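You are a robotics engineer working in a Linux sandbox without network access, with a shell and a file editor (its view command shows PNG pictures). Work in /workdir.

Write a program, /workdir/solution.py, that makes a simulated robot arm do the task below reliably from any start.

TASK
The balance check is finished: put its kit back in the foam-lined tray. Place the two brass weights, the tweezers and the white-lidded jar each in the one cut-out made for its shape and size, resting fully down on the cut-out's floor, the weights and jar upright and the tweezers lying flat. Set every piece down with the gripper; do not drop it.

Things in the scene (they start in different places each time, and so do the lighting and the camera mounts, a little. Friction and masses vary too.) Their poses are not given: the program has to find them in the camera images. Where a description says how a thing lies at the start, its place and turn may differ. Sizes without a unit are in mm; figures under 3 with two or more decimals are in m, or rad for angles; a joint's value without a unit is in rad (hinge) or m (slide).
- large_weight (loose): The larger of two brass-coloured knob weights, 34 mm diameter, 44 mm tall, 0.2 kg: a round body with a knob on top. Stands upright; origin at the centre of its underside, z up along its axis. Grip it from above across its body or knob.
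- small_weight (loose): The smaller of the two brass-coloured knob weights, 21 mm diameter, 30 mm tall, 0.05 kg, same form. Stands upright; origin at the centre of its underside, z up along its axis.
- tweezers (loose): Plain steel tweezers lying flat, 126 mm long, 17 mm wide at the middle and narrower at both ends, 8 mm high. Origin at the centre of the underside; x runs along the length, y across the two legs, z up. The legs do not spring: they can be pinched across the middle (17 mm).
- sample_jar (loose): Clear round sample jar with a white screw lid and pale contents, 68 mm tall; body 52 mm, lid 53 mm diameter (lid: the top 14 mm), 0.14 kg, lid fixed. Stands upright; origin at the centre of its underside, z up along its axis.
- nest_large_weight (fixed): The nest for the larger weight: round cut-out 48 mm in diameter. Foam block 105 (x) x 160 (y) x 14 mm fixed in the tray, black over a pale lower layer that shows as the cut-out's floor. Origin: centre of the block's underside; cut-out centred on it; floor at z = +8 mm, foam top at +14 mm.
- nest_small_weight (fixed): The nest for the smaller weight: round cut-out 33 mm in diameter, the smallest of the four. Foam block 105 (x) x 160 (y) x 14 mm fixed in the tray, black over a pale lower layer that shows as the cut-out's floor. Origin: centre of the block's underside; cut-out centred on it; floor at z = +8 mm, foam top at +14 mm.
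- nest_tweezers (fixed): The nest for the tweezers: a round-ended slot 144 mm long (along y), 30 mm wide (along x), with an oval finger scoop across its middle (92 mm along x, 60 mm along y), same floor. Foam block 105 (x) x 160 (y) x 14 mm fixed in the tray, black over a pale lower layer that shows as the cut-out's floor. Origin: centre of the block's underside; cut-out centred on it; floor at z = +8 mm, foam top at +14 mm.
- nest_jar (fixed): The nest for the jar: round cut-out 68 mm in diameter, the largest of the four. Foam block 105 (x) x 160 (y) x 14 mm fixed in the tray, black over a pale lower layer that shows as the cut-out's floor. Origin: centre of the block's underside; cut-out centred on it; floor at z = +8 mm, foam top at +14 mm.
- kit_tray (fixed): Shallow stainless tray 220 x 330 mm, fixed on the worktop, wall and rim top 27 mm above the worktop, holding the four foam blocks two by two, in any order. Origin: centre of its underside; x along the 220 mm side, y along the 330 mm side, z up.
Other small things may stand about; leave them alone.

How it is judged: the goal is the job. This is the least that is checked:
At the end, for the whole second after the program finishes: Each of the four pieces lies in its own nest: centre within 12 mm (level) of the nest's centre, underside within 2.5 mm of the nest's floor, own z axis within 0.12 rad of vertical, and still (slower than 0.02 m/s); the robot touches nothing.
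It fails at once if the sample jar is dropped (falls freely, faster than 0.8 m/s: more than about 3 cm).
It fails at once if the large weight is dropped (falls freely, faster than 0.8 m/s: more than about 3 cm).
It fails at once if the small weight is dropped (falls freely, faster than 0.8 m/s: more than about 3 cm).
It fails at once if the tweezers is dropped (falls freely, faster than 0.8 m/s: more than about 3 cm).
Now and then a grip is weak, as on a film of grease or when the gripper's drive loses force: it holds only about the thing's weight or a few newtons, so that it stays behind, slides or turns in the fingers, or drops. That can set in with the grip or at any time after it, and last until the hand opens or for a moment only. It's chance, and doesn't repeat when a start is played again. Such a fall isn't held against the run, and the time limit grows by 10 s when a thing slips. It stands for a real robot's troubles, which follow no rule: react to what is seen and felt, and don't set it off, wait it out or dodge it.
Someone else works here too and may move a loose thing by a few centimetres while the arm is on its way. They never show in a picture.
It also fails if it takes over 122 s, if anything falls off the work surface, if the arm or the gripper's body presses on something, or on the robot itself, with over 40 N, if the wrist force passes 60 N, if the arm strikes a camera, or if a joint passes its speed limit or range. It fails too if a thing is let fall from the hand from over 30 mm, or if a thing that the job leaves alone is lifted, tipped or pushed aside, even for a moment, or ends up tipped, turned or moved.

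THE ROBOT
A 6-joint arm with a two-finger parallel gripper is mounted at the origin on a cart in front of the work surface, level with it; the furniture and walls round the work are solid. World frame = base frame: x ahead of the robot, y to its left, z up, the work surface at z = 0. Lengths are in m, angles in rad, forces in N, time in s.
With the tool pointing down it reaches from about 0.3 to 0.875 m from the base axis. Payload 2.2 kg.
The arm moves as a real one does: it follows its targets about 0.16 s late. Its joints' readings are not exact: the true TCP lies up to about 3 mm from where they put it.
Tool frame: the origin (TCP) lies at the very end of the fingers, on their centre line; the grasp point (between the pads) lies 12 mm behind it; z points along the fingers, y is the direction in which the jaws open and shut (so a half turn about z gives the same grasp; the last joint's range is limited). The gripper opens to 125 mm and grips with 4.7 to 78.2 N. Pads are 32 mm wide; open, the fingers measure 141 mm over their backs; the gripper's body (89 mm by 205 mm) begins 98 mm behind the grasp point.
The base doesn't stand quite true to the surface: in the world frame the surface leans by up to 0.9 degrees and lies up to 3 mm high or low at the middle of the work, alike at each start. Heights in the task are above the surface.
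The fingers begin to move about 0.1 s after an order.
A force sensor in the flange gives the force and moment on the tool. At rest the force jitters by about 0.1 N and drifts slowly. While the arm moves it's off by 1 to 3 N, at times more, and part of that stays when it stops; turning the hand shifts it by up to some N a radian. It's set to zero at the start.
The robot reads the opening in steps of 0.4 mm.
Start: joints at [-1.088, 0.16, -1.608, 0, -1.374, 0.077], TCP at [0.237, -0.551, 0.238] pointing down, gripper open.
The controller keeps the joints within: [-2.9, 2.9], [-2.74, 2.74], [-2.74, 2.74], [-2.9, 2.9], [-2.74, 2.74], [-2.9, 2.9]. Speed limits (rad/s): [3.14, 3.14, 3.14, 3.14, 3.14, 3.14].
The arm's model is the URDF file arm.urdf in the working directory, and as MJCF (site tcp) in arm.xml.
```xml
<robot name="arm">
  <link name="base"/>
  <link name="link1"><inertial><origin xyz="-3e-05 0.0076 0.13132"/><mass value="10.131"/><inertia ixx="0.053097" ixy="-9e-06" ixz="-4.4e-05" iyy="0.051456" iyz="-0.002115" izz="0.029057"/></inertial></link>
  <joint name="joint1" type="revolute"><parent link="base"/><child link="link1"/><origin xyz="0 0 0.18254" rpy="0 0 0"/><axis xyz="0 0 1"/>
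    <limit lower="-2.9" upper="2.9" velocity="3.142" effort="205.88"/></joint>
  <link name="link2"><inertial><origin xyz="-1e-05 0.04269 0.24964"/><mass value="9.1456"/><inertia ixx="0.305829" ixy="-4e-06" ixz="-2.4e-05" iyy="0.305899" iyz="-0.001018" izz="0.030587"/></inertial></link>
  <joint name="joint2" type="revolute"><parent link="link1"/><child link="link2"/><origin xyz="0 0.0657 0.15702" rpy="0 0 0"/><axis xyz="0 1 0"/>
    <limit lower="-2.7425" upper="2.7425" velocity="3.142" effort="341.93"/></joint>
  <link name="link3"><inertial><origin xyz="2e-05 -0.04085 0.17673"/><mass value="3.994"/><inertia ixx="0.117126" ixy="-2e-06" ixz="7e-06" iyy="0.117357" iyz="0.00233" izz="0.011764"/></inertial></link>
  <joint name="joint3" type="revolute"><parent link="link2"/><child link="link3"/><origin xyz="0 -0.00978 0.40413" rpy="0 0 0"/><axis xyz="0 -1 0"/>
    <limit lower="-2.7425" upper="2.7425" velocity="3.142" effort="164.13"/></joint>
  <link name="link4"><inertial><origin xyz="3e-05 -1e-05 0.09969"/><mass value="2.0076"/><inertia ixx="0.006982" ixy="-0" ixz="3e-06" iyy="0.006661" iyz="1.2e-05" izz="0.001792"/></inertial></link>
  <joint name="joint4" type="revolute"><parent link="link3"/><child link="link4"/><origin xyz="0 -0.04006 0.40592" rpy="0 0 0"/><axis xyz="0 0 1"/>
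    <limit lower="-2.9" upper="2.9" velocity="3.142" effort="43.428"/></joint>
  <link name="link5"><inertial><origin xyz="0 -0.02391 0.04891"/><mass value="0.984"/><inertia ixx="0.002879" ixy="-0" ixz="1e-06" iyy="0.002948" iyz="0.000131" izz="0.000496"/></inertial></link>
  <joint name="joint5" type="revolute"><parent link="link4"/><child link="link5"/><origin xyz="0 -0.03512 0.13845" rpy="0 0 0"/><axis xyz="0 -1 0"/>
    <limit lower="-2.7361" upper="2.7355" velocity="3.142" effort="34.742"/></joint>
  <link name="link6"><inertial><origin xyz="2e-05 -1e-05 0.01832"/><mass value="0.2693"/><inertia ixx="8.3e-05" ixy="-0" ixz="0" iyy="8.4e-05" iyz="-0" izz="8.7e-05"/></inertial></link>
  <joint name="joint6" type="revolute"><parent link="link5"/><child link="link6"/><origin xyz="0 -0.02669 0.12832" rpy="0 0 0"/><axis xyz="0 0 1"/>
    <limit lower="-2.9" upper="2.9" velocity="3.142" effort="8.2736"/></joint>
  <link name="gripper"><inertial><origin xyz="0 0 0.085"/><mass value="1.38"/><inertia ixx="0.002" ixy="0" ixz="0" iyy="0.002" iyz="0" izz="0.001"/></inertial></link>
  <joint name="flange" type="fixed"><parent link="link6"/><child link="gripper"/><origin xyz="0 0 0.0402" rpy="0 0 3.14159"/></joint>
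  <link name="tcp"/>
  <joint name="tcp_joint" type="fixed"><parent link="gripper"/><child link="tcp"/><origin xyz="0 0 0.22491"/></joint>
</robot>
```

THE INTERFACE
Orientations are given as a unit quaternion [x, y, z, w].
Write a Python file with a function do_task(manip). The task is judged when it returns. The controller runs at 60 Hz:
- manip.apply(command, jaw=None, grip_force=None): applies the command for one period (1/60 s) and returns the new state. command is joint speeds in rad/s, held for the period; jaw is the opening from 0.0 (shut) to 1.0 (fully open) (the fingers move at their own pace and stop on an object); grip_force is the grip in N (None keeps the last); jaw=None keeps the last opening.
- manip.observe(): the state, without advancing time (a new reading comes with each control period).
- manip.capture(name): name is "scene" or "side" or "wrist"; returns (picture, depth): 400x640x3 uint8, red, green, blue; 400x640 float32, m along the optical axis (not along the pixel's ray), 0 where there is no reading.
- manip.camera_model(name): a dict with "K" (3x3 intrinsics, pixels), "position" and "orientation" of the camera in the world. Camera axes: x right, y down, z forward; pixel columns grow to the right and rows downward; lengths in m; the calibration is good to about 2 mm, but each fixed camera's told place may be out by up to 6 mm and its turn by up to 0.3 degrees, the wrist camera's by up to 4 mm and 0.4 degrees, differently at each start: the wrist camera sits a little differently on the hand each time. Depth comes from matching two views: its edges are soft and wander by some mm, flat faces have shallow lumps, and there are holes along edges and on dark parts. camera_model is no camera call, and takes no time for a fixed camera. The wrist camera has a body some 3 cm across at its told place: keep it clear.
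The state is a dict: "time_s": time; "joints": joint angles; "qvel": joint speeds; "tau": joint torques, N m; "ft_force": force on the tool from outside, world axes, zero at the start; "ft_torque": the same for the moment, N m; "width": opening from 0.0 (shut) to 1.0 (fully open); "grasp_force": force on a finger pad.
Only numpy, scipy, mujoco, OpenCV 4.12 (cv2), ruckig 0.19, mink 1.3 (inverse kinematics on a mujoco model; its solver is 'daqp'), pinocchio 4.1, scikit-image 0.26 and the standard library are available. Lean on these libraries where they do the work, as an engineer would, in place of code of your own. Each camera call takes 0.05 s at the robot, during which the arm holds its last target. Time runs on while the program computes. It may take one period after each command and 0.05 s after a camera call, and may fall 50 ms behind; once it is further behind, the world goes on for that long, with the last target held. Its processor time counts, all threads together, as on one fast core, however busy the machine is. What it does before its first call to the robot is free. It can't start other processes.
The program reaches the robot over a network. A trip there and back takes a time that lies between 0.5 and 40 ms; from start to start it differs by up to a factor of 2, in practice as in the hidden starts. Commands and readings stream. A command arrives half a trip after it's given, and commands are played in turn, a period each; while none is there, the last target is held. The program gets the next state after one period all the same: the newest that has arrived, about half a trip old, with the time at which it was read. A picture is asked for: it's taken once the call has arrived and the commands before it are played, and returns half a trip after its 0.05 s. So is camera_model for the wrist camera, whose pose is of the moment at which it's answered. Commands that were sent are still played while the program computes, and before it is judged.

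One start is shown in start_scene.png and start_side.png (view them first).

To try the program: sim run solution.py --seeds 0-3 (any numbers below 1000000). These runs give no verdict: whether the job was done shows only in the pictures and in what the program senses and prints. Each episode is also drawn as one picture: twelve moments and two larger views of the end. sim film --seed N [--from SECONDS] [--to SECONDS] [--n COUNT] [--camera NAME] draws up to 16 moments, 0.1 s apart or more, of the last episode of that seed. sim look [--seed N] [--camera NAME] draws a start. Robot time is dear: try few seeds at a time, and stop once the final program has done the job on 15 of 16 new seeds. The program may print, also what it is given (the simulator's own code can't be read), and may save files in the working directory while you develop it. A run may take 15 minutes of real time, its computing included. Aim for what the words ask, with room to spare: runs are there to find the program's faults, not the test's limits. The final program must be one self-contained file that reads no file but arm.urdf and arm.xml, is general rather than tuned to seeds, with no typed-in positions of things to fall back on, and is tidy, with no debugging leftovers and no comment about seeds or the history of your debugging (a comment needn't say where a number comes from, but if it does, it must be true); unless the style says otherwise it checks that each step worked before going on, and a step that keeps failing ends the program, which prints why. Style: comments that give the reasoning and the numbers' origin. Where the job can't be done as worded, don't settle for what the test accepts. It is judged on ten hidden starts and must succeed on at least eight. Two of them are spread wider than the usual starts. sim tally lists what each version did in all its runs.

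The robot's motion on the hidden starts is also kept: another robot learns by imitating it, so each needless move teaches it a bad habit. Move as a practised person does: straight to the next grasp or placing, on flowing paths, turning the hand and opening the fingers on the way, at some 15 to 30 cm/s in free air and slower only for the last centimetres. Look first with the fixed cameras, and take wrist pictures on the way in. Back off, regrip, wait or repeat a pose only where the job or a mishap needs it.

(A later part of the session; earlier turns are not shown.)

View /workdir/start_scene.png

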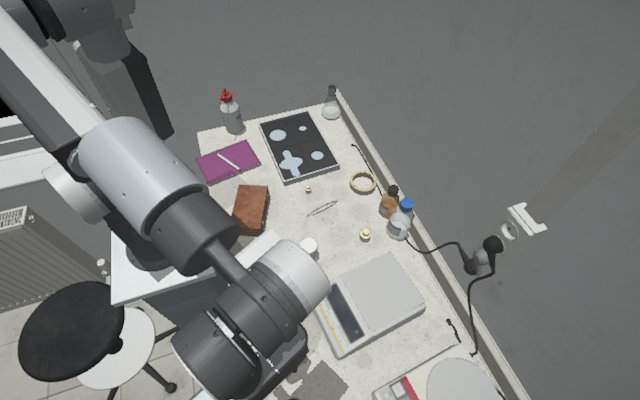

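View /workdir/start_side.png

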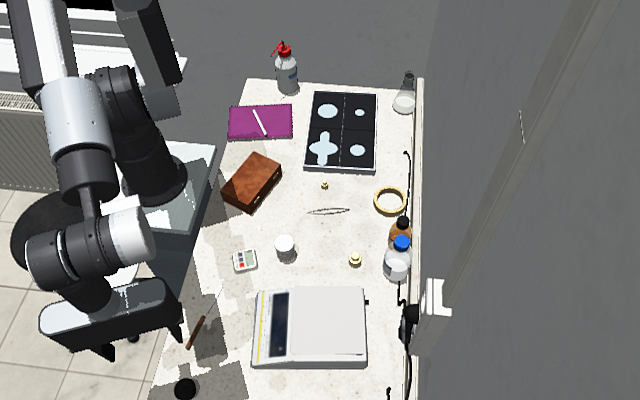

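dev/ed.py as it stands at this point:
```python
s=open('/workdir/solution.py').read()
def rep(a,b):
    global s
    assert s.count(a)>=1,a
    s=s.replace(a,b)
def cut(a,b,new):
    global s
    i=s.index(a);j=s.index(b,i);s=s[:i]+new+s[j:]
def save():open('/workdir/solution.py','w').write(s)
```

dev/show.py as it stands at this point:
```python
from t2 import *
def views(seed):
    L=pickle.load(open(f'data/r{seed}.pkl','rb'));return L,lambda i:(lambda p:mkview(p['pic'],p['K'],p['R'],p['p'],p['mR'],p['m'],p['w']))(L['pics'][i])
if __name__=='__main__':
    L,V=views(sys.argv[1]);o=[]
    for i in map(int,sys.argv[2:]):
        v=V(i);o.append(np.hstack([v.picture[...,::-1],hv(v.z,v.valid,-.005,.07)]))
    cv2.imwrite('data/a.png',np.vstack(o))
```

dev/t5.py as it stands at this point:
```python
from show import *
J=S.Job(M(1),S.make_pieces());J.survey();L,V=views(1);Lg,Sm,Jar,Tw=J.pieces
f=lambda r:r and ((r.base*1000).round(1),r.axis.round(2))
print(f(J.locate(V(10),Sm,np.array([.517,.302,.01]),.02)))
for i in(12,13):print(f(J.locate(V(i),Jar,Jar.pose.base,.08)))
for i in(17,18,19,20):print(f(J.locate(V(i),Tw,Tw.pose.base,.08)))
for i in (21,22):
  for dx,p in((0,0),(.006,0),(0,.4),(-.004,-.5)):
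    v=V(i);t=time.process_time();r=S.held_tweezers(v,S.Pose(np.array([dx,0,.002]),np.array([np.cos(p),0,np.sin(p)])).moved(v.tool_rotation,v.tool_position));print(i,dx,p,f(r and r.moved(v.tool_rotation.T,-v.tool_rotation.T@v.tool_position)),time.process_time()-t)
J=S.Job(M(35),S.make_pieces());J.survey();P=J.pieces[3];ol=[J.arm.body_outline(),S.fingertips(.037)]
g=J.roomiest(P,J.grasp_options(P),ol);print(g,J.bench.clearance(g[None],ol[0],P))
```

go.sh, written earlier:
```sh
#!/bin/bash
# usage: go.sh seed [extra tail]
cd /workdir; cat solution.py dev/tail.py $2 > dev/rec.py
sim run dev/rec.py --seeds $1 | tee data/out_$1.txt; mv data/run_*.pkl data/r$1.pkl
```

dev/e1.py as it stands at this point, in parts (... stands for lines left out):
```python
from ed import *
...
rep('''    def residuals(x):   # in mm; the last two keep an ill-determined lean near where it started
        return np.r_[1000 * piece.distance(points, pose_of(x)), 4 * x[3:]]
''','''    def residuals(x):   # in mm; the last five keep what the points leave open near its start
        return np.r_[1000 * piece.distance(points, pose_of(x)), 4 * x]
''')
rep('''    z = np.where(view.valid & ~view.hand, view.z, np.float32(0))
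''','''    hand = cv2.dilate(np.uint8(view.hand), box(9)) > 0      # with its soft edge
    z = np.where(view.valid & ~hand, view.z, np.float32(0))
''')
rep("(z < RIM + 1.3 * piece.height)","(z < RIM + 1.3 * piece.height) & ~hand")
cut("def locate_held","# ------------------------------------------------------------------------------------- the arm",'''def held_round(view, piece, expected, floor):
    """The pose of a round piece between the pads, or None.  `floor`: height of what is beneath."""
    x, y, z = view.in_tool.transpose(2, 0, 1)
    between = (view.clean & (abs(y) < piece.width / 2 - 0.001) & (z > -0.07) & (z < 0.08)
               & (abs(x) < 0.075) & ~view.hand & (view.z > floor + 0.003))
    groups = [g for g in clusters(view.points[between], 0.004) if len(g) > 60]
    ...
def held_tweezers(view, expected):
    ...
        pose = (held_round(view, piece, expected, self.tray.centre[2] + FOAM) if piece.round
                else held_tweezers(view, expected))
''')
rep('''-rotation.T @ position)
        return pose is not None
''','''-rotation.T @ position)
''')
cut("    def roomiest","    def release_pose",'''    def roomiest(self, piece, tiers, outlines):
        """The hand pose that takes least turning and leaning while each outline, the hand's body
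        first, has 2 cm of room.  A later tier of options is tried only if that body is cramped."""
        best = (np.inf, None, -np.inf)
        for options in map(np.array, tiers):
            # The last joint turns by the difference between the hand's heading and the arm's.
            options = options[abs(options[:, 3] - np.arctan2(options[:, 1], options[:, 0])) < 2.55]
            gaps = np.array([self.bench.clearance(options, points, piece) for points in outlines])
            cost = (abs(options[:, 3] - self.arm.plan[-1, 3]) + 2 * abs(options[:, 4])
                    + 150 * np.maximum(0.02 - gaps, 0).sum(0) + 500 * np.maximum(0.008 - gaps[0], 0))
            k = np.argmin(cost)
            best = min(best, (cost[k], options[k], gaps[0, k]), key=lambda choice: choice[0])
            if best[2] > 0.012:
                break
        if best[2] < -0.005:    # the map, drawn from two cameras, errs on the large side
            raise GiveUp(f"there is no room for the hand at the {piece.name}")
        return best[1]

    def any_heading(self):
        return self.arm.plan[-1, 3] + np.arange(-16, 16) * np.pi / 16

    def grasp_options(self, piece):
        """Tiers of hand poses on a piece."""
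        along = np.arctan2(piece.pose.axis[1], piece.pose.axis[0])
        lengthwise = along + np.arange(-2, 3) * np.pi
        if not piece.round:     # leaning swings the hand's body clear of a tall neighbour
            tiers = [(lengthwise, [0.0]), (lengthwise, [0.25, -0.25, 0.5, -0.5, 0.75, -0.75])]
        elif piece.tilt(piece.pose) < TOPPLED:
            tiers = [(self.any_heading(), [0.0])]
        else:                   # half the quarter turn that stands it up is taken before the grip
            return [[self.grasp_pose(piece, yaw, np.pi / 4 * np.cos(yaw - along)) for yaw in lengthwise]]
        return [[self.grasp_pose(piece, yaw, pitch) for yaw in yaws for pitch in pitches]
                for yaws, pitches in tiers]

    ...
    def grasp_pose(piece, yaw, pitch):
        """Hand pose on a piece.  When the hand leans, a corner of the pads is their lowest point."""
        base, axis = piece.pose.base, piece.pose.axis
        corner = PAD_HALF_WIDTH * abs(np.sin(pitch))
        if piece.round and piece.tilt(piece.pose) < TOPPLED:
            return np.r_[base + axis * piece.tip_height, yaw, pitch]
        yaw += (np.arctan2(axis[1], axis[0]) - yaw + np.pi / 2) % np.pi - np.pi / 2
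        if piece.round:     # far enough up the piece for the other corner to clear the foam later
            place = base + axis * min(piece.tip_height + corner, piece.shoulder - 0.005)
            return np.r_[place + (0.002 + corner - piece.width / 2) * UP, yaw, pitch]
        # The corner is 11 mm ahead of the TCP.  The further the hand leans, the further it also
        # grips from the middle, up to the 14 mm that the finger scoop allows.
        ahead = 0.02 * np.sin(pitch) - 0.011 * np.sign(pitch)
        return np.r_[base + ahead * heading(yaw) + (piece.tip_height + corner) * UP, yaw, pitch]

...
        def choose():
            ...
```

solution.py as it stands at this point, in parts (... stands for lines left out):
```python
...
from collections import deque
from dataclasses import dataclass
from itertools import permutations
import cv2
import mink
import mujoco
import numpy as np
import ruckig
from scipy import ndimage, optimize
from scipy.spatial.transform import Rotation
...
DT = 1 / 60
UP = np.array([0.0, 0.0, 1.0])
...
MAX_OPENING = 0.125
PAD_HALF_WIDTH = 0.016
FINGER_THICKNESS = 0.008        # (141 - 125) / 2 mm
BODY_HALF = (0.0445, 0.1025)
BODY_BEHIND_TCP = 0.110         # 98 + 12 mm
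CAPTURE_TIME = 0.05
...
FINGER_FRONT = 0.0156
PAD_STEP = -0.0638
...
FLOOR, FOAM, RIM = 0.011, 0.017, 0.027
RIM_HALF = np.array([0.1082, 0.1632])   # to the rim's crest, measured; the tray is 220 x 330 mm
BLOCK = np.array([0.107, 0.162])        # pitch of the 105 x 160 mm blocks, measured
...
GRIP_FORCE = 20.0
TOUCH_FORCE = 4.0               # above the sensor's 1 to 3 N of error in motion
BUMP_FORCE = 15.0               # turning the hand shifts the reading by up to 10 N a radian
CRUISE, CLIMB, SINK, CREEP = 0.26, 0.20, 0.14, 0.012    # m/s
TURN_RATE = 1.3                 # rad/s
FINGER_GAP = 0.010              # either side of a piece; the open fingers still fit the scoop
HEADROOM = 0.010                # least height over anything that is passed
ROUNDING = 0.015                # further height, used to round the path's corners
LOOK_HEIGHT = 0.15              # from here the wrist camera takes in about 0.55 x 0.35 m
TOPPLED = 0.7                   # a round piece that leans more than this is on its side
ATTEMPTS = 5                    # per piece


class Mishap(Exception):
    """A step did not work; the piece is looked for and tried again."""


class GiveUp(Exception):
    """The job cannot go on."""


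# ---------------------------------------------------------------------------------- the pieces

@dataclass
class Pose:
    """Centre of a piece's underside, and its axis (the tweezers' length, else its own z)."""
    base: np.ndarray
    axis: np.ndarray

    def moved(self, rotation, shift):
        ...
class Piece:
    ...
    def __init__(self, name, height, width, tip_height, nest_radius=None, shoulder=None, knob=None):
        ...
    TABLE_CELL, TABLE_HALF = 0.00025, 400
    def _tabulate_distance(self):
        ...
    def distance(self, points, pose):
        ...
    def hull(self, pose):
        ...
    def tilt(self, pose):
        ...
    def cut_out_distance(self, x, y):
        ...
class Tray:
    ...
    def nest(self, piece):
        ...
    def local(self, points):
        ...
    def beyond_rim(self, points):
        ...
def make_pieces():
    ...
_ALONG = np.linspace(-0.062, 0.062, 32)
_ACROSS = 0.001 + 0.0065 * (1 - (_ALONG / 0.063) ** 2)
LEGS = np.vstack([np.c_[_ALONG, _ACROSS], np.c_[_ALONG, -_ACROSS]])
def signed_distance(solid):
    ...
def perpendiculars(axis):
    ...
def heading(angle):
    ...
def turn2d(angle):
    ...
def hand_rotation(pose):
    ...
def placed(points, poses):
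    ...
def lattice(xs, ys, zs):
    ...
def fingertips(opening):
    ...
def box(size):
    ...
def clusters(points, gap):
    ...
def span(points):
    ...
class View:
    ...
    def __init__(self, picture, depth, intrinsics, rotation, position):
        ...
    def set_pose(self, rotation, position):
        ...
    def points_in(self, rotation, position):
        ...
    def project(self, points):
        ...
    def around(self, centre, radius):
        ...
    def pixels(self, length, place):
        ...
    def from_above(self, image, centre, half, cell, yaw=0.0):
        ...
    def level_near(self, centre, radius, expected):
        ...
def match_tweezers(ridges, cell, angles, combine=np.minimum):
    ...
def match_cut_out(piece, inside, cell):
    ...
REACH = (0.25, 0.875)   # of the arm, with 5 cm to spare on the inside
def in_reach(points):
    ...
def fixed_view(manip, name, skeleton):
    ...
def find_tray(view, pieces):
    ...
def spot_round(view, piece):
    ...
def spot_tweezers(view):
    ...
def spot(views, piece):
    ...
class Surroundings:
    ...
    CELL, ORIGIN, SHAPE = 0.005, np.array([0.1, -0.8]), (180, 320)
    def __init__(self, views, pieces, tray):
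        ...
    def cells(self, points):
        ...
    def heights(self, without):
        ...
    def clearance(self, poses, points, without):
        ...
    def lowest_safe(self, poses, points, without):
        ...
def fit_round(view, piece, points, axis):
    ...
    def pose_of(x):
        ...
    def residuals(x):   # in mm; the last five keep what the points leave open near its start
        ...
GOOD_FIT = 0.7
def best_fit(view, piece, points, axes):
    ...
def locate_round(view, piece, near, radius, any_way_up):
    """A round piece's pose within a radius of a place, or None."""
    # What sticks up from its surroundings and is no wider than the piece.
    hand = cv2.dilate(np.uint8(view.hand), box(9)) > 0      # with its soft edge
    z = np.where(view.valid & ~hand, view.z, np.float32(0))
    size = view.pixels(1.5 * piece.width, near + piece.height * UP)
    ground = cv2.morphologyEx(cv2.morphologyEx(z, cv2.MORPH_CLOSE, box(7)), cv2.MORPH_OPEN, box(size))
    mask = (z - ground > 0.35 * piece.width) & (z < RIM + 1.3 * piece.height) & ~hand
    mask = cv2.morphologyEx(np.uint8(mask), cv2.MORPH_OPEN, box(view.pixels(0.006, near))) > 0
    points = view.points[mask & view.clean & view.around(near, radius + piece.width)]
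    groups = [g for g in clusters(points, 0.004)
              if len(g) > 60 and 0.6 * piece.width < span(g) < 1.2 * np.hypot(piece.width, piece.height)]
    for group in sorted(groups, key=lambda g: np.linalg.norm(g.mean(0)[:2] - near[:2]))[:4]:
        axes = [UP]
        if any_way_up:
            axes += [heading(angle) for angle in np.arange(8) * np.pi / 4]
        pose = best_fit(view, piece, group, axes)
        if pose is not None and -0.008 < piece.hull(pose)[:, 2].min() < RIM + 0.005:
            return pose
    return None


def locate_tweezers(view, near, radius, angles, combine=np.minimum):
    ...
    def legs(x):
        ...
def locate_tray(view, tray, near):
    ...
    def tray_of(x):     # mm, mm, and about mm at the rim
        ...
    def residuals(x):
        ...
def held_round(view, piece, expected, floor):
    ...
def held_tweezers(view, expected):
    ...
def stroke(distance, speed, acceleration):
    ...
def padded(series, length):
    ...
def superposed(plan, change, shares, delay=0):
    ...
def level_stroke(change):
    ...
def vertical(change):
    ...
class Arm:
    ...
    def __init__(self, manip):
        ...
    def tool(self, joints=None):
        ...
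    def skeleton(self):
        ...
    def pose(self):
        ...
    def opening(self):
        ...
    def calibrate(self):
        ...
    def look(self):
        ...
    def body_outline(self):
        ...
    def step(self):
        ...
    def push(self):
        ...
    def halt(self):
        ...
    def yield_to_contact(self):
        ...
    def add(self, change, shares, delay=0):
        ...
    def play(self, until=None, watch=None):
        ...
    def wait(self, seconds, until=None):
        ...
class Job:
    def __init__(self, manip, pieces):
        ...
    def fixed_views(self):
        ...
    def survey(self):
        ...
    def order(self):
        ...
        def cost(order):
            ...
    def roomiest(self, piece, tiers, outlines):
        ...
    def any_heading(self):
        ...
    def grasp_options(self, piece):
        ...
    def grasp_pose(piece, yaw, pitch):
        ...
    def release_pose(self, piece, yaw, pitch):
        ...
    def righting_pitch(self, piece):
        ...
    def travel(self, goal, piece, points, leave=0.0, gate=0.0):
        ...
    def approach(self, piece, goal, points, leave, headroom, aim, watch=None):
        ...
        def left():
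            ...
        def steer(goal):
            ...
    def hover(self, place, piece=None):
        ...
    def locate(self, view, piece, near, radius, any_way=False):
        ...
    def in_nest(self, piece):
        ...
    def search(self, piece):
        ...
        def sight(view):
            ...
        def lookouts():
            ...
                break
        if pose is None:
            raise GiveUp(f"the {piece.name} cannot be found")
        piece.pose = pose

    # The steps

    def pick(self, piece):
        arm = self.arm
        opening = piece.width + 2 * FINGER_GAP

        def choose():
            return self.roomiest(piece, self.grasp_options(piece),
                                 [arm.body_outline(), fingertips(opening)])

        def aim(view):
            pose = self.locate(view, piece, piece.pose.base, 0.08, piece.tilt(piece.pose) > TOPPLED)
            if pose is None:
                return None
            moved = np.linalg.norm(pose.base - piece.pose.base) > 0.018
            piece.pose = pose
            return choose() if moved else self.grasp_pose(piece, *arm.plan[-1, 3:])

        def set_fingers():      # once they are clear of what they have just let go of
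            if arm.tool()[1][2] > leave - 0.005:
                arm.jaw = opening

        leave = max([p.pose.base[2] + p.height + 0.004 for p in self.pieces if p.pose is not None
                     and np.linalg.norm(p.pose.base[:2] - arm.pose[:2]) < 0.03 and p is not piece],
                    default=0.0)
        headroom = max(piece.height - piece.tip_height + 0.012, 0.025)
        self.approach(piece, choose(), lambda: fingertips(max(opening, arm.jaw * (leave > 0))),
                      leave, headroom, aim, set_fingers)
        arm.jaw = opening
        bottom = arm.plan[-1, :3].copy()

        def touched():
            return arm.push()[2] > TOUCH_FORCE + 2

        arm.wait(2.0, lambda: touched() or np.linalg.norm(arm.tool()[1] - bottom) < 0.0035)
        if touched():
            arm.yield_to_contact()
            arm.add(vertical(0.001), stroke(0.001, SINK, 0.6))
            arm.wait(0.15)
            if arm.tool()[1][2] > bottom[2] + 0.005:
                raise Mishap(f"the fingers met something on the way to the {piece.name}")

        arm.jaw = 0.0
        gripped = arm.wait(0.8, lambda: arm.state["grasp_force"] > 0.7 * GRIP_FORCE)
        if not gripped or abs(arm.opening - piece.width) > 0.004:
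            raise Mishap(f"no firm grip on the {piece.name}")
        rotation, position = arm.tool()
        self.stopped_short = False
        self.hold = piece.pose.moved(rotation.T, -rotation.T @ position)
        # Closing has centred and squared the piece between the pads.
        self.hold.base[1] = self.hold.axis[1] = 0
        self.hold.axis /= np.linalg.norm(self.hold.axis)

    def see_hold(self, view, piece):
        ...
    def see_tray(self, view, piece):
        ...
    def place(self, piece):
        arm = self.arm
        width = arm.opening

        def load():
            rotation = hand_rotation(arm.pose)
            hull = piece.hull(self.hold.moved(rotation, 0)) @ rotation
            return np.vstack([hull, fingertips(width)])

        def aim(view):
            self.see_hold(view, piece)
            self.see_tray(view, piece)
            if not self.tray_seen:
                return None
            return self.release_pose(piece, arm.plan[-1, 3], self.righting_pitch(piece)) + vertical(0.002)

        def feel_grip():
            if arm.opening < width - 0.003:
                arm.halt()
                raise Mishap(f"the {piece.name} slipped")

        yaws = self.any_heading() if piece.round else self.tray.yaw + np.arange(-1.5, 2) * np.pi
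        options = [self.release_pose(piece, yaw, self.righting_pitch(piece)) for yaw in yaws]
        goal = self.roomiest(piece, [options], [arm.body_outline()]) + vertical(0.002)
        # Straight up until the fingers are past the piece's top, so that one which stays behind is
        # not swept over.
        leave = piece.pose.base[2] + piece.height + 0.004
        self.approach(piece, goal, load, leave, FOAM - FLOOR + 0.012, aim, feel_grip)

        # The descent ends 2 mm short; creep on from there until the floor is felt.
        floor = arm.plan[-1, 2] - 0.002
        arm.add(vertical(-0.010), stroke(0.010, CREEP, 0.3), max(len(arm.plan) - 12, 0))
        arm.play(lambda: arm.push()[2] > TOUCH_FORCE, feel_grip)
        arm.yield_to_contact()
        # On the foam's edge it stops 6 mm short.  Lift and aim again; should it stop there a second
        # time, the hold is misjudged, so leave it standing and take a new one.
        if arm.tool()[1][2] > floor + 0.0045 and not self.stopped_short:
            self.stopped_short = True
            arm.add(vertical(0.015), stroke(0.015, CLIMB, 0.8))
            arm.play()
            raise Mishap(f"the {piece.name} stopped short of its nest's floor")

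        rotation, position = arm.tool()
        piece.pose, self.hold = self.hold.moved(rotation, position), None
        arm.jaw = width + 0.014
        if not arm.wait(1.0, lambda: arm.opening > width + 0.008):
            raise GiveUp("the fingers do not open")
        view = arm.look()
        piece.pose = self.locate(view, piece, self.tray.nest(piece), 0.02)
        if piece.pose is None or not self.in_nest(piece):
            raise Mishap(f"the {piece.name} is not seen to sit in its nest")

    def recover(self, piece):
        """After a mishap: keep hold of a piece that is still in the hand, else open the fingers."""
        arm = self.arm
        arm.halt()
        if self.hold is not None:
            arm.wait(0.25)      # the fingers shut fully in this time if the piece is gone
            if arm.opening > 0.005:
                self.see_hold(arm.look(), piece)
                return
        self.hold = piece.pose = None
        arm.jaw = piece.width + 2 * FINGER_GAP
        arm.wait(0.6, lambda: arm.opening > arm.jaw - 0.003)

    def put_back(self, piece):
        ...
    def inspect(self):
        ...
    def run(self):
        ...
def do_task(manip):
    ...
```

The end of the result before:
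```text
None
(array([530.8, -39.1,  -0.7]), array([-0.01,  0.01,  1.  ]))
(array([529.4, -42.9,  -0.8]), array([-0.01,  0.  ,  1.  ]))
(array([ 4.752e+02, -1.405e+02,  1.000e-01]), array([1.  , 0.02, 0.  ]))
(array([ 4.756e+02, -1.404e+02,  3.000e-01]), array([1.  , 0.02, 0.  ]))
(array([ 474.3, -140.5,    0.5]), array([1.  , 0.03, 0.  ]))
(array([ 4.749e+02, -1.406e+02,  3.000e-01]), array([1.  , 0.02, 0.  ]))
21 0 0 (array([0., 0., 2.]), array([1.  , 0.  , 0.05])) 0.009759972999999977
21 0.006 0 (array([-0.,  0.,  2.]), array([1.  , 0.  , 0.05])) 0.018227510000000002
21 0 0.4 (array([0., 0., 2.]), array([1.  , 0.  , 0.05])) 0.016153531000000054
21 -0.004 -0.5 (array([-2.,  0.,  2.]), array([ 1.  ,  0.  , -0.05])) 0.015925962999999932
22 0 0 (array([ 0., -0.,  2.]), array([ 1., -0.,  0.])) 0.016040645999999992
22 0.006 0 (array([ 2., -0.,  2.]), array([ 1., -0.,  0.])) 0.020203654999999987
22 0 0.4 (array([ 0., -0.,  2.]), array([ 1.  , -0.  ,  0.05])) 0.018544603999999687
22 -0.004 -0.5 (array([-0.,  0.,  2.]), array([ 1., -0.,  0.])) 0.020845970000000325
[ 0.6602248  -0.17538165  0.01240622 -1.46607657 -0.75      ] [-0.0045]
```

```bash
cd /workdir; cat > dev/e1.py <<'E'
from ed import *
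cut("    def roomiest","    def any_heading",'''    def roomiest(self, piece, tiers, outlines):
        """The hand pose that takes least turning and leaning while each outline, the hand's body
        first, has 2 cm of room.  A later tier of options is tried only if that body is cramped."""
        best = (np.inf, None, -np.inf)
        for options in map(np.array, tiers):
            # The last joint turns by the difference between the hand's heading and the arm's.
            options = options[abs(options[:, 3] - np.arctan2(options[:, 1], options[:, 0])) < 2.55]
            if len(options) == 0:
                continue
            gaps = np.array([self.bench.clearance(options, points, piece) for points in outlines])
            cost = (abs(options[:, 3] - self.arm.plan[-1, 3]) + 2 * abs(options[:, 4])
                    + 150 * np.maximum(0.02 - gaps, 0).sum(0) + 500 * np.maximum(0.008 - gaps[0], 0))
            k = np.argmin(cost)
            best = min(best, (cost[k], options[k], gaps[0, k]), key=lambda choice: choice[0])
            if best[2] > 0.008:
                break
        if best[2] < 0:     # the map, drawn from two cameras, errs on the large side
            raise NoRoom(f"there is no room for the hand at the {piece.name}")
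        return best[1]

''')
rep('''class GiveUp(Exception):
    """The job cannot go on."""
''','''class GiveUp(Exception):
    """The job cannot go on."""


class NoRoom(GiveUp):
    """The hand does not fit in where it has to go."""
''')
cut("        if not piece.round:     # leaning","        else:                   # half",'''        if not piece.round:
            tiers = [(lengthwise, [0.0])]
        elif piece.tilt(piece.pose) < TOPPLED:      # leaning swings the body clear of a tall neighbour
            tiers = [(self.any_heading(), [0.0]), (self.any_heading()[::2], [0.3, -0.3])]
''')
rep("np.r_[base + axis * piece.tip_height, yaw, pitch]","np.r_[base + axis * (piece.tip_height + corner), yaw, pitch]")
cut("        # The corner is 11 mm ahead","    def release_pose",'''        return np.r_[base + piece.tip_height * UP, yaw, pitch]

''')
cut("    def pick(self","        arm.jaw = 0.0\n        gripped",'''    def reach(self, piece, opening, choose, follow):
        """Bring the fingers, at an opening, down at a piece.  `choose()` gives the hand's pose for
        where the piece lies, and `follow(yaw, pitch)` corrects it for a small error."""
        arm = self.arm
        # The fingers leave a piece that they have just let go of before they change their opening.
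        leave = max([p.hull(p.pose)[:, 2].max() + 0.004 for p in self.pieces
                     if p.pose is not None and p is not piece
                     and np.linalg.norm(p.pose.base[:2] - arm.pose[:2]) < 0.03], default=0.0)

        def set_fingers():
            if arm.tool()[1][2] > leave - 0.005:
                arm.jaw = opening

        def aim(view):
            pose = self.locate(view, piece, piece.pose.base, 0.08, piece.tilt(piece.pose) > TOPPLED)
            if pose is None:
                return None
            moved = (np.linalg.norm(pose.base - piece.pose.base) > 0.018
                     or abs(pose.axis @ piece.pose.axis) < 0.95)
            piece.pose = pose
            return choose() if moved else follow(*arm.plan[-1, 3:])

        def touched():      # more than for setting down, since the hand is still moving fast
            return arm.push()[2] > TOUCH_FORCE + 2

        goal = choose()
        headroom = max(piece.hull(piece.pose)[:, 2].max() + 0.012 - goal[2], 0.025)
        headroom += PAD_HALF_WIDTH * abs(np.sin(goal[4]))
        self.approach(piece, goal, lambda: fingertips(opening), leave, headroom, aim, set_fingers)
        arm.jaw = opening
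        bottom = arm.plan[-1, :3].copy()
        arm.wait(2.0, lambda: touched() or np.linalg.norm(arm.tool()[1] - bottom) < 0.0035)
        if touched():
            arm.yield_to_contact()
            short = arm.tool()[1][2] > bottom[2] + 0.005
            back = 0.015 if short else 0.001
            arm.add(vertical(back), stroke(back, SINK, 0.6))
            arm.wait(0.35)
            if short:
                raise Mishap(f"the fingers met something on the way to the {piece.name}")

    def pull_clear(self, piece):
        """Draw the tweezers sideways out of a place where the hand has no room to grip them, with
        the shut fingers hooked behind them and the hand leaning away from what is in the way."""
        arm, body, lean = self.arm, self.arm.body_outline(), 0.5
        grasp, legs = self.grasp_pose(piece, 0.0, 0.0), np.c_[LEGS, np.zeros(len(LEGS))]
        pulls = []
        for sign in (1, -1):
            way = sign * np.cross(UP, piece.pose.axis)
            lengths = np.arange(1, 11) * 0.01
            route = grasp + lengths[:, None] * np.r_[way, 0, 0]
            free = np.minimum.accumulate(self.bench.clearance(route, legs, piece)) > 0.005
            roomy = self.bench.clearance(route, body, piece) > 0.025
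            pulls += [(length, way) for length in lengths[free & roomy]]
        if not pulls:
            raise GiveUp("the tweezers can be neither gripped nor pulled clear")
        length, way = min(pulls, key=lambda pull: pull[0])

        def hook(yaw, pitch):   # the pads' lower corner 6 mm behind the tweezers
            behind = piece.width / 2 + 0.006 + PAD_HALF_WIDTH * np.cos(lean)
            height = piece.tip_height + PAD_HALF_WIDTH * np.sin(lean)
            return np.r_[piece.pose.base - behind * way + height * UP, yaw, pitch]

        def choose():
            options = [hook(np.arctan2(way[1], way[0]) + k * np.pi, lean * (-1) ** k) for k in (-1, 0, 1)]
            return self.roomiest(piece, [options], [np.vstack([body, fingertips(0.0)])])

        self.reach(piece, 0.0, choose, hook)
        arm.add(np.r_[way * (length + 0.006), 0, 0], stroke(length, 0.08, 0.4))
        arm.add(vertical(0.025), stroke(0.025, SINK, 0.6), len(arm.plan) - 6)
        arm.play()
        piece.pose = Pose(piece.pose.base + way * length, piece.pose.axis)

    def pick(self, piece):
        arm = self.arm
        opening = piece.width + 2 * FINGER_GAP

        def choose():
            return self.roomiest(piece, self.grasp_options(piece),
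                                 [arm.body_outline(), fingertips(opening)])

        def follow(yaw, pitch):
            return self.grasp_pose(piece, yaw, pitch)

        try:
            self.reach(piece, opening, choose, follow)
        except NoRoom:
            if piece.round:
                raise
            self.pull_clear(piece)
            self.reach(piece, opening, choose, follow)

''')
rep("arm.jaw = width + 0.014\n        if not arm.wait(1.0, lambda: arm.opening > width + 0.008):","arm.jaw = piece.width + 2 * FINGER_GAP - 0.002\n        if not arm.wait(1.0, lambda: arm.opening > arm.jaw - 0.004):")
rep("arm.jaw = piece.width + 2 * FINGER_GAP - 0.002","arm.jaw = piece.width + 2 * FINGER_GAP")
rep("arm.opening > arm.jaw - 0.004","arm.opening > arm.jaw - 0.005")
save()
E
(cd dev; python e1.py)
cat > dev/t5.py <<'E'
from show import *
J=S.Job(M(1),S.make_pieces());J.survey();L,V=views(1);Lg,Sm,Jar,Tw=J.pieces
f=lambda r:r and ((r.base*1000).round(1),r.axis.round(2))
fr=S.fit_round
def g(v,p,pts,ax):
    r=fr(v,p,pts,ax);print('  fit',len(pts),S.span(pts),pts.mean(0),r[0],f(r[1]));return r
S.fit_round=g
cl=S.clusters
def c(p,g):
    r=cl(p,g);print('  clusters',[(len(x),round(S.span(x),3)) for x in r]);return r
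S.clusters=c
for i in (10,11):print(f(J.locate(V(i),Sm,np.array([.517,.302,.01]),.02)))
for i in(12,13):print(f(J.locate(V(i),Jar,Jar.pose.base,.08)))
E
python dev/t5.py
```

```text
  clusters [(500, 0.038), (3811, 0.067)]
  fit 500 0.03790084838867187 [0.4809534  0.29182166 0.01519527] 0.564 (array([481.7, 292.9, -14.8]), array([-0.03, -0.02,  1.  ]))
None
  clusters [(44, 0.012), (4198, 0.057)]
None
  clusters [(5793, 0.052), (491, 0.042)]
  fit 5793 0.051512271881103515 [ 0.53110677 -0.04111119  0.06741015] 1.0 (array([530.8, -39.1,  -0.7]), array([-0.01,  0.01,  1.  ]))
(array([530.8, -39.1,  -0.7]), array([-0.01,  0.01,  1.  ]))
  clusters [(1053, 0.081), (5107, 0.053)]
  fit 5107 0.05285286331176758 [ 0.53165674 -0.04499809  0.06662748] 1.0 (array([529.4, -42.9,  -0.8]), array([-0.01,  0.  ,  1.  ]))
(array([529.4, -42.9,  -0.8]), array([-0.01,  0.  ,  1.  ]))
```

```bash
cd /workdir; cat > dev/e1.py <<'E'
from ed import *
rep('''    z = np.where(view.valid & ~hand, view.z, np.float32(0))
''','''    z = np.where(view.valid & ~hand, view.z, np.float32(FOAM))      # or foam between the fingers would
''')
rep("np.float32(FOAM))      # or foam between the fingers would\n","np.float32(FOAM))\n")
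rep("    # What sticks up from its surroundings and is no wider than the piece.\n","    # What sticks up from its surroundings and is no wider than the piece.  Hidden parts count as\n    # foam, lest the strip of foam that shows between the fingers seem to stick up.\n")
rep("(z < RIM + 1.3 * piece.height) & ~hand","(z < RIM + 1.3 * piece.height) & ~hand")
save()
E
(cd dev; python e1.py); python dev/t5.py; for s in 35 2 20; do dev/go.sh $s; done
```

```text
  clusters [(1062, 0.02)]
  fit 1062 0.01958043098449707 [0.51819164 0.2987626  0.03325752] 0.9962406015037594 (array([517.7, 302.7,   9.3]), array([ 0.01, -0.  ,  1.  ]))
(array([517.7, 302.7,   9.3]), array([ 0.01, -0.  ,  1.  ]))
  clusters [(1082, 0.021)]
  fit 1082 0.020787055969238282 [0.5180179  0.29864323 0.03243927] 0.996309963099631 (array([517.5, 302.7,   9.1]), array([-0.02, -0.  ,  1.  ]))
(array([517.5, 302.7,   9.1]), array([-0.02, -0.  ,  1.  ]))
  clusters [(5793, 0.052)]
  fit 5793 0.051512271881103515 [ 0.53110677 -0.04111119  0.06741015] 1.0 (array([530.8, -39.1,  -0.7]), array([-0.01,  0.01,  1.  ]))
(array([530.8, -39.1,  -0.7]), array([-0.01,  0.01,  1.  ]))
  clusters [(5107, 0.053)]
  fit 5107 0.05285286331176758 [ 0.53165674 -0.04499809  0.06662748] 1.0 (array([529.4, -42.9,  -0.8]), array([-0.01,  0.  ,  1.  ]))
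(array([529.4, -42.9,  -0.8]), array([-0.01,  0.  ,  1.  ]))
seed 35: ran (39.06 s, 0.73 s of it while the program computed)
  peaks (forces smoothed over 0.04 s; joint_speed as a share of its limit): {'wrist_N': 16.89, 'joint_speed': 0.69}; upsets: ['sample_jar was moved 22 mm at 2.2 s']
  printed:
    0.07 PICK large weight [ 429.5 -248.5    0. ] ax [0. 0. 1.] nest [620.8 313.4  11. ]
       2.15 #1 locate_round ['large weight'] [ 429.6 -240.4    0.8] ax [ 0.01 -0.02  1.  ] 21ms
       2.52 #2 locate_round ['large weight'] [ 430.  -242.1    1.3] ax [-0.01  0.02  1.  ] 19ms
       3.33 held [-1.3  0.  10.9] ax [-0.02  0.   -1.  ] w 33.1 pose [ 0.4299 -0.2419  0.0113 -1.1655  0.    ]
       5.96 #3 held_round ['large weight'] [591.  228.3  87.2] ax [0. 0. 1.] 12ms
          hold [-3.  -0.1 12.2] ax [-0. -0. -1.]
       5.96 #3 locate_tray [] [585.4 225.6  -1.4] yaw 10.58 19ms
       6.36 #4 held_round ['large weight'] [615.2 296.8  48.5] ax [0. 0. 1.] 16ms
          hold [-3.   0.  12.3] ax [-0. -0. -1.]
       6.36 #4 locate_tray [] [585.7 225.   -1.5] yaw 10.53 16ms
       7.11 contact tcp [626.5 311.5  21.2] cmd 17.6 end 13.8 push [-0.6 -0.4  4.8]
       7.41 #5 locate_round ['large weight'] [625.7 314.9   9.1] ax [-0.01 -0.01  1.  ] 24ms
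    7.41 PICK jar [510.7 -66.4   0. ] ax [0. 0. 1.] nest [653.1 155.1   9.5]
       9.30 #6 locate_round ['jar'] [521.4 -79.5  -0.8] ax [-0.01  0.01  1.  ] 28ms
       9.72 #7 locate_round ['jar'] [518.3 -83.9  -0.8] ax [-0.01  0.    1.  ] 28ms
       10.53 held [-0.9  0.  31. ] ax [-0.  0. -1.] w 52.0 pose [ 0.5181 -0.0838  0.0292 -1.1655  0.    ]
       12.02 #8 held_round ['jar'] [608.6  77.   54.3] ax [-0.  0.  1.] 12ms
          hold [-1.3 -0.2 30.9] ax [-0.    0.01 -1.  ]
       12.02 #8 locate_tray [] [ 5.849e+02  2.244e+02 -5.000e-01] yaw 10.59 12ms
       12.40 #9 held_round ['jar'] [642.7 136.9  45.9] ax [-0.  0.  1.] 12ms
          hold [-1.2 -0.2 30.9] ax [-0.  0. -1.]
       12.40 #9 locate_tray [] [585.5 224.9  -0.9] yaw 10.48 16ms
       13.12 contact tcp [654.2 153.1  40.4] cmd 37.4 end 33.0 push [-0.9  0.2  4.1]
       13.42 #10 locate_round ['jar'] [654.1 154.2   9.6] ax [-0.01  0.    1.  ] 32ms
    13.42 PICK small weight [ 519.5 -204.2    0. ] ax [0. 0. 1.] nest [547.7 135.6  10.1]
       15.33 #11 locate_round ['small weight'] [ 5.236e+02 -2.000e+02 -3.000e-01] ax [-0.01 -0.02  1.  ] 20ms
       15.72 #12 locate_round ['small weight'] [ 5.227e+02 -2.001e+02  2.000e-01] ax [ 0.02 -0.01  1.  ] 18ms
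       16.42 held [-1.1  0.   9.9] ax [ 0.02  0.   -1.  ] w 19.9 pose [ 0.5229 -0.2002  0.0091 -1.1655  0.    ]
       18.03 #13 held_round ['small weight'] [541.2  44.8  53.6] ax [ 0.03 -0.04  1.  ] 12ms
          hold [-1.5  0.1  9.8] ax [ 0.05 -0.01 -1.  ]
       18.03 #13 locate_tray [] [584.8 224.2  -1. ] yaw 10.26 20ms
       18.42 #14 held_round ['small weight'] [545.  114.4  45. ] ax [ 0.07 -0.04  1.  ] 16ms
          hold [-1.8  0.7  9.8] ax [ 0.06 -0.05 -1.  ]
       18.42 #14 locate_tray [] [584.4 224.8  -1.3] yaw 10.64 16ms
       19.33 contact tcp [549.4 133.3  16.6] cmd 13.6 end 11.6 push [-0.6  0.4  5.6]
       19.63 #15 locate_round ['small weight'] [550.9 134.7   9.8] ax [-0. -0.  1.] 12ms
    19.63 PICK tweezers [ 660.5 -178.     0. ] ax [-0.1   0.99  0.  ] nest [516.8 294.5   9.7]
       21.32 #16 locate_tweezers [] [ 664.8 -163.6    0.8] ax [-0.09  1.    0.  ] 18ms
       21.93 #17 locate_tweezers [] [ 664.2 -163.6    2.2] ax [-0.08  1.    0.  ] 16ms
       26.07 #18 locate_tweezers [] None 12ms
       26.07 #18 locate_tweezers [] [ 6.121e+02 -1.880e+02  6.000e-01] ax [0.98 0.19 0.  ] 48ms
       27.62 #19 locate_tweezers [] [ 6.118e+02 -1.878e+02  6.000e-01] ax [0.98 0.19 0.  ] 20ms
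       28.29 held [-0.6  0.   2.5] ax [1. 0. 0.] w 16.7 pose [ 0.6118 -0.1878  0.0021  0.1957  0.    ]
       30.41 #20 held_tweezers [] [535.5 203.6  67.1] ax [ 0.1   0.99 -0.  ] 12ms
          hold [-0.6  0.   2.5] ax [ 1. -0.  0.]
       30.41 #20 locate_tray [] [584.4 224.6  -2.1] yaw 10.42 16ms
       30.78 #21 held_tweezers [] [522.6 272.2  49.8] ax [-0.12  0.99 -0.  ] 12ms
          hold [-0.6  0.   2.5] ax [1. 0. 0.]
       30.78 #21 locate_tray [] [584.2 220.   -6.9] yaw 10.32 16ms
       31.20 contact tcp [517.9 291.7  11.5] cmd 6.7 end -1.4 push [-0.2 -0.  10.7]
    31.6 s: the tweezers stopped short of its nest's floor
       31.95 #22 held_tweezers [] [518.8 290.5  23.9] ax [-0.19  0.98 -0.  ] 12ms
          hold [-0.6  0.   2.5] ax [ 1. -0.  0.]
       32.02 #23 held_tweezers [] [518.8 290.6  24. ] ax [-0.19  0.98  0.05] 12ms
          hold [-0.6  0.   2.5] ax [ 1.   -0.   -0.05]
       32.02 #23 locate_tray [] [584.3 221.4  -7.7] yaw 10.65 16ms
       32.55 contact tcp [517.3 290.3  11.5] cmd 6.7 end -2.2 push [-1.   0.3 10.1]
       32.85 #24 locate_tweezers [] [518.7 290.6   9.3] ax [-0.19  0.98  0.  ] 20ms
    32.9 s: the tweezers is not seen to sit in its nest
       32.92 #25 locate_tweezers [] [518.4 291.9   9.6] ax [-0.19  0.98  0.  ] 119ms
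    32.92 PICK tweezers [518.4 291.9   9.6] ax [-0.19  0.98  0.  ] nest [516.7 291.1   3.3]
       33.07 #26 locate_tweezers [] [518.7 290.6   9.5] ax [-0.19  0.98  0.  ] 20ms
       33.32 held [0.8 0.  1.9] ax [ 1.  0. -0.] w 16.7 pose [0.5187 0.2906 0.011  1.761  0.    ]
       33.38 #27 held_tweezers [] None 10ms
          hold [0.8 0.  1.9] ax [ 1.  0. -0.]
       33.38 #27 locate_tray [] None 12ms
    33.8 s: the tweezers slipped
       34.40 #28 locate_tweezers [] [517.7 291.2   9.5] ax [-0.19  0.98  0.  ] 144ms
    34.40 PICK tweezers [517.7 291.2   9.5] ax [-0.19  0.98  0.  ] nest [516.7 291.1   3.3]
       34.56 #29 locate_tweezers [] [518.  290.3   9.6] ax [-0.2   0.98  0.  ] 20ms
       35.23 held [-0.1  0.   2.3] ax [ 1.  0. -0.] w 16.7 pose [0.518  0.2903 0.0111 1.7696 0.    ]
       35.29 #30 held_tweezers [] None 10ms
          hold [-0.1  0.   2.3] ax [ 1.  0. -0.]
       35.29 #30 locate_tray [] [584.6 221.4  -7.9] yaw 10.58 12ms
       36.06 contact tcp [518.6 290.8  11.4] cmd 6.0 end -2.7 push [-0.6 -0.5  9.8]
       36.12 contact tcp [519.8 291.4  11.4] cmd 11.7 end 26.4 push [-1.4 -0.9 16. ]
    36.2 s: the hand bumped into something
       36.49 #31 held_tweezers [] None 8ms
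          hold [-0.1  0.   2.3] ax [ 1.  0. -0.]
       36.56 #32 held_tweezers [] None 8ms
          hold [-0.1  0.   2.3] ax [ 1.  0. -0.]
       36.56 #32 locate_tray [] [584.7 221.4  -7.9] yaw 10.66 16ms
       37.31 contact tcp [517.8 289.8  11.4] cmd 6.4 end -2.6 push [-0.8  0.6 11.4]
       37.61 #33 locate_tweezers [] [518.9 290.1   9.4] ax [-0.19  0.98  0.  ] 20ms
    37.6 s: the tweezers is not seen to sit in its nest
    Stopped: the tweezers is not in its nest after 5 attempts.
seed 35 drawn, picture: /workdir/pics/film_42_35.png
1 run
seed 2: ran (32.87 s, 1.16 s of it while the program computed)
  peaks (forces smoothed over 0.04 s; joint_speed as a share of its limit): {'wrist_N': 8.75, 'joint_speed': 0.44}; upsets: ['sample_jar was moved 19 mm at 3.0 s']
  printed:
    0.07 PICK jar [536.1 -66.7   0. ] ax [0. 0. 1.] nest [501.8 333.3  11. ]
       3.11 #1 locate_round ['jar'] [551.  -80.   -0.6] ax [-0.  0.  1.] 24ms
       3.84 #2 locate_round ['jar'] [ 5.486e+02 -7.970e+01 -2.000e-01] ax [0.   0.01 1.  ] 20ms
       4.67 held [-0.7  0.  31.1] ax [-0.01  0.   -1.  ] w 52.0 pose [ 0.5486 -0.0795  0.0298 -1.5582  0.    ]
       6.69 #3 held_round ['jar'] [512.  242.1  54.1] ax [0. 0. 1.] 16ms
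          hold [-1.7  0.1 33. ] ax [ 0. -0. -1.]
       6.69 #3 locate_tray [] [537.5 237.9  -2. ] yaw -9.32 16ms
       7.08 #4 held_round ['jar'] [503.1 311.1  44.4] ax [-0.   -0.03  1.  ] 15ms
          hold [-3.6  0.1 33. ] ax [ 0.03  0.   -1.  ]
       7.08 #4 locate_tray [] [537.1 237.6  -1.7] yaw -9.34 14ms
       7.78 contact tcp [499.3 322.5  42.3] cmd 38.9 end 34.2 push [-0.5  0.1  4.1]
       8.07 #5 locate_round ['jar'] [499.5 325.1   9.1] ax [-0.  0.  1.] 36ms
    8.07 PICK tweezers [314.5 212.    0. ] ax [1.   0.07 0.  ] nest [471.2 166.4   9.3]
       9.65 #6 locate_tweezers [] None 12ms
       9.65 #6 locate_tweezers [] None 56ms
       10.15 #7 locate_tweezers [] None 12ms
       10.15 #7 locate_tweezers [] None 48ms
    10.2 s: no steady sight of the tweezers
       10.23 #8 locate_tweezers [] None 128ms
       11.52 #9 locate_tweezers [] None 123ms
       13.94 #10 locate_tweezers [] [ 5.574e+02 -4.300e+00  3.000e-01] ax [-1.    0.07  0.  ] 140ms
    13.94 PICK tweezers [ 5.574e+02 -4.300e+00  3.000e-01] ax [-1.    0.07  0.  ] nest [471.2 166.4   9.3]
       15.19 #11 locate_tweezers [] [ 5.569e+02 -3.300e+00  1.000e-01] ax [-1.    0.07  0.  ] 24ms
       15.84 held [-0.9  0.   2.3] ax [-1.  0. -0.] w 16.7 pose [ 0.5569 -0.0033  0.0016 -0.0667  0.    ]
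       17.09 #12 held_tweezers [] [506.2  97.1  53.9] ax [-0.69 -0.72  0.  ] 12ms
          hold [-0.9  0.   2.3] ax [-1.  0. -0.]
       17.09 #12 locate_tray [] [538.8 237.6  -1.7] yaw -9.47 20ms
       17.64 #13 held_tweezers [] [478.4 159.3  47. ] ax [-0.23 -0.97  0.  ] 12ms
          hold [-0.9  0.   2.3] ax [-1.  0. -0.]
       17.64 #13 locate_tray [] [538.  237.3  -1.7] yaw -9.43 16ms
       18.24 contact tcp [473.2 166.4  12.4] cmd 9.5 end 3.7 push [0.  0.8 5.1]
       18.54 #14 locate_tweezers [] [473.8 165.9  10.2] ax [-0.17 -0.99  0.  ] 16ms
    18.54 PICK large weight [ 516.7 -143.8    0. ] ax [0. 0. 1.] nest [577.5 148.7   9.3]
       20.01 #15 locate_round ['large weight'] [ 5.105e+02 -1.435e+02  3.000e-01] ax [-0.01  0.03  1.  ] 16ms
       20.39 #16 locate_round ['large weight'] [ 510.6 -143.2   -0. ] ax [-0.02  0.02  1.  ] 18ms
       21.21 held [ 0.5  0.  11. ] ax [ 0.02  0.   -1.  ] w 32.7 pose [ 0.5105 -0.143   0.01    1.4078  0.    ]
       22.77 #17 held_round ['large weight'] [557.7  59.5  49.2] ax [-0.01  0.    1.  ] 16ms
          hold [ 0.5  0.5 14.3] ax [-0.   -0.01 -1.  ]
       22.77 #17 locate_tray [] [538.6 235.5  -1.2] yaw -9.42 16ms
       23.15 #18 held_round ['large weight'] [573.7 128.3  43.3] ax [ 0.01 -0.    1.  ] 16ms
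          hold [ 0.7  0.2 14.4] ax [-0.    0.01 -1.  ]
       23.15 #18 locate_tray [] [538.6 237.7  -1.4] yaw -9.45 17ms
       23.82 contact tcp [579.5 147.8  24.4] cmd 21.1 end 16.0 push [-0.6  0.2  4.6]
       24.12 #19 locate_round ['large weight'] [580.4 148.4  10. ] ax [-0.    0.01  1.  ] 16ms
    24.12 PICK small weight [674.9 -93.2   0. ] ax [0. 0. 1.] nest [604.7 308.8   9.6]
       25.53 #20 locate_round ['small weight'] [ 6.694e+02 -9.690e+01  4.000e-01] ax [-0.02  0.04  1.  ] 16ms
       25.95 #21 locate_round ['small weight'] [ 6.711e+02 -9.650e+01  3.000e-01] ax [-0.07  0.05  1.  ] 20ms
       26.68 held [ 0.5  0.  10.3] ax [ 0.08  0.   -1.  ] w 19.6 pose [ 0.6704 -0.096   0.0093  2.3896  0.    ]
       28.57 #22 held_round ['small weight'] [618.8 219.2  69.9] ax [-0.02  0.05  1.  ] 12ms
          hold [ 1.1 -0.  10.3] ax [ 0.05  0.02 -1.  ]
       28.57 #22 locate_tray [] [538.4 238.5  -1.8] yaw -9.42 20ms
       28.95 #23 held_round ['small weight'] [608.  289.   48.6] ax [-0.02  0.03  1.  ] 12ms
          hold [ 1.4 -0.1 10.4] ax [ 0.03  0.01 -1.  ]
       28.95 #23 locate_tray [] [538.2 238.   -1.7] yaw -9.21 16ms
       29.62 contact tcp [606.6 307.9  19.8] cmd 16.5 end 11.6 push [-0.9 -0.2  5. ]
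       29.92 #24 locate_round ['small weight'] [606.5 309.5   9.5] ax [-0.05  0.01  1.  ] 28ms
       31.42 #25 locate_round ['large weight'] [580.1 149.2  10.3] ax [ 0.03 -0.01  1.  ] 24ms
       31.42 #25 locate_round ['small weight'] [608.3 308.4   9.3] ax [-0.09 -0.    1.  ] 19ms
       31.42 #25 locate_round ['jar'] [501.6 325.1   8.8] ax [-0.  0.  1.] 28ms
       31.42 #25 locate_tweezers [] [474.  165.7  10.6] ax [-0.16 -0.99  0.  ] 19ms
    All four pieces are in their nests.
seed 2 drawn, picture: /workdir/pics/film_43_2.png
1 run
seed 20: stopped at 35.77 s: joint 6 passed its speed limit (35.77 s, 0.83 s of it while the program computed)
  peaks (forces smoothed over 0.04 s; joint_speed as a share of its limit): {'wrist_N': 51.72, 'joint_speed': 1.12}; upsets: ['sample_jar was moved 26 mm at 1.7 s']
  printed:
    0.07 PICK tweezers [ 366.5 -242.     0. ] ax [0.1  0.99 0.  ] nest [506.5 191.6  11. ]
       2.08 #1 locate_tweezers [] [ 3.645e+02 -2.342e+02 -1.000e-01] ax [0.12 0.99 0.  ] 22ms
       2.49 #2 locate_tweezers [] [ 363.8 -234.8    0.5] ax [0.12 0.99 0.  ] 18ms
       3.14 held [-1.3  0.   2.3] ax [-1.  0. -0.] w 16.7 pose [ 0.3638 -0.2348  0.002  -1.6904  0.    ]
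    3.5 s: the tweezers slipped
       4.12 #3 locate_tweezers [] [ 3.624e+02 -2.328e+02  3.000e-01] ax [0.12 0.99 0.  ] 156ms
    4.12 PICK tweezers [ 3.624e+02 -2.328e+02  3.000e-01] ax [0.12 0.99 0.  ] nest [506.5 191.6  11. ]
       4.52 #4 locate_tweezers [] [ 3.624e+02 -2.329e+02  3.000e-01] ax [0.12 0.99 0.  ] 20ms
       5.22 held [-0.9  0.   2.1] ax [-1.  0. -0.] w 16.7 pose [ 0.3624 -0.2329  0.0018 -1.6954  0.    ]
       7.17 #5 held_tweezers [] [478.2 106.3  52.6] ax [0.01 1.   0.  ] 12ms
          hold [-0.9  0.   2.1] ax [-1. -0. -0.]
       7.17 #5 locate_tray [] [557.1 283.4  -1.3] yaw 0.66 16ms
       7.55 #6 held_tweezers [] [500.4 176.6  44.6] ax [-0.01  1.    0.  ] 12ms
          hold [-0.9  0.   2.1] ax [-1.  0. -0.]
       7.55 #6 locate_tray [] [556.9 283.4  -2.6] yaw 0.74 16ms
       8.17 contact tcp [506.2 200.2  11.5] cmd 8.2 end 2.6 push [-0.1 -0.3  5.3]
       8.45 #7 locate_tweezers [] [506.7 200.9   9.5] ax [-0.02  1.    0.  ] 16ms
    8.45 PICK large weight [ 596.4 -174.9    0. ] ax [0. 0. 1.] nest [609.4 365.    8.4]
       10.19 #8 locate_round ['large weight'] [ 5.934e+02 -1.608e+02 -2.000e-01] ax [-0.02  0.    1.  ] 29ms
       10.57 #9 locate_round ['large weight'] [ 5.945e+02 -1.612e+02 -2.000e-01] ax [-0.01  0.02  1.  ] 26ms
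       11.35 held [-0.9  0.  11.1] ax [-0.02  0.   -1.  ] w 32.7 pose [ 0.5944 -0.1611  0.0098 -1.1674  0.    ]
       13.77 #10 held_round ['large weight'] [607.3 277.2  53. ] ax [-0.01  0.    1.  ] 15ms
          hold [-1.8 -0.3 11. ] ax [ 0.    0.01 -1.  ]
       13.77 #10 locate_tray [] None 16ms
       14.15 #11 held_round ['large weight'] [608.7 346.5  43. ] ax [-0.  0.  1.] 12ms
          hold [-1.9 -0.3 11. ] ax [ 0.  0. -1.]
       14.15 #11 locate_tray [] [557.1 283.7  -3. ] yaw 0.48 16ms
       14.80 contact tcp [611.8 362.4  19.7] cmd 16.0 end 11.0 push [-1.4 -0.   5.2]
       15.08 #12 locate_round ['large weight'] [613.3 364.2   8.8] ax [-0.02 -0.    1.  ] 20ms
    15.08 PICK jar [ 484.5 -266.5    0. ] ax [0. 0. 1.] nest [611.3 203.2   8. ]
       17.93 #13 locate_round ['jar'] [ 4.620e+02 -2.432e+02 -3.000e-01] ax [-0.01  0.    1.  ] 24ms
       18.43 #14 locate_round ['jar'] [ 4.602e+02 -2.415e+02 -1.000e-01] ax [-0.01  0.    1.  ] 24ms
       19.25 held [-1.1  0.  30.9] ax [ 0.  0. -1.] w 52.0 pose [ 0.46   -0.2414  0.0299 -1.5601  0.    ]
       21.48 #15 held_round ['jar'] [582.5 120.   55.8] ax [-0.01  0.    1.  ] 12ms
          hold [-1.1  0.2 30.8] ax [-0.    0.01 -1.  ]
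       21.48 #15 locate_tray [] [558.5 283.5  -1.6] yaw 0.60 16ms
       21.87 #16 held_round ['jar'] [607.2 185.2  45.4] ax [-0.01 -0.    1.  ] 12ms
          hold [-1.4 -0.1 31. ] ax [ 0.    0.01 -1.  ]
       21.87 #16 locate_tray [] [557.8 283.3  -2.4] yaw 0.60 16ms
       22.57 contact tcp [613.7 201.   39.7] cmd 36.2 end 31.5 push [0.1 0.  4.1]
       22.87 #17 locate_round ['jar'] [614.1 202.1   9.3] ax [-0.01  0.    1.  ] 28ms
    22.87 PICK small weight [313.7 100.5   0. ] ax [0. 0. 1.] nest [503.4 363.7   8.6]
       24.53 #18 locate_round ['small weight'] None 8ms
       24.91 #19 locate_round ['small weight'] [314.7  85.7  23.4] ax [-0.02 -0.06  1.  ] 12ms
       25.57 #20 locate_round ['small weight'] [311.2  82.7  23.6] ax [0.02 0.01 1.  ] 20ms
       26.07 contact tcp [312.8  82.6  53.8] cmd 39.2 end 32.6 push [ 0.3  0.1 15. ]
    26.4 s: the fingers met something on the way to the small weight
       26.50 #21 locate_round ['small weight'] [314.4  83.   24.2] ax [-0.02 -0.01  1.  ] 16ms
    26.50 PICK small weight [314.4  83.   24.2] ax [-0.02 -0.01  1.  ] nest [503.4 363.7   8.6]
       26.56 #22 locate_round ['small weight'] [313.4  82.1  24. ] ax [-0.02  0.    1.  ] 12ms
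       27.02 contact tcp [314.9  82.1  54. ] cmd 39.2 end 33.0 push [ 0.1  0.9 11. ]
    27.4 s: the fingers met something on the way to the small weight
       27.46 #23 locate_round ['small weight'] [323.9  74.8  41.6] ax [-0.84  0.48  0.26] 64ms
    27.46 PICK small weight [323.9  74.8  41.6] ax [-0.84  0.48  0.26] nest [503.4 363.7   8.6]
       27.57 #24 locate_round ['small weight'] [320.8  71.7  42.2] ax [-0.83  0.52  0.22] 107ms
    30.4 s: no firm grip on the small weight
       30.82 #25 locate_round ['small weight'] [316.   79.   23.1] ax [-0.   -0.01  1.  ] 16ms
    30.82 PICK small weight [316.   79.   23.1] ax [-0.   -0.01  1.  ] nest [503.4 363.7   8.6]
       32.13 #26 locate_round ['small weight'] None 24ms
    32.1 s: no steady sight of the small weight
       32.22 #27 locate_round ['small weight'] [296.   77.1  54.9] ax [-0.13  0.24 -0.96] 80ms
    32.22 PICK small weight [296.   77.1  54.9] ax [-0.13  0.24 -0.96] nest [503.4 363.7   8.6]
       33.72 #28 locate_round ['small weight'] [240.3  50.4  40.3] ax [-0.62 -0.75  0.23] 146ms
seed 20 drawn, picture: /workdir/pics/film_44_20.png
1 run
```

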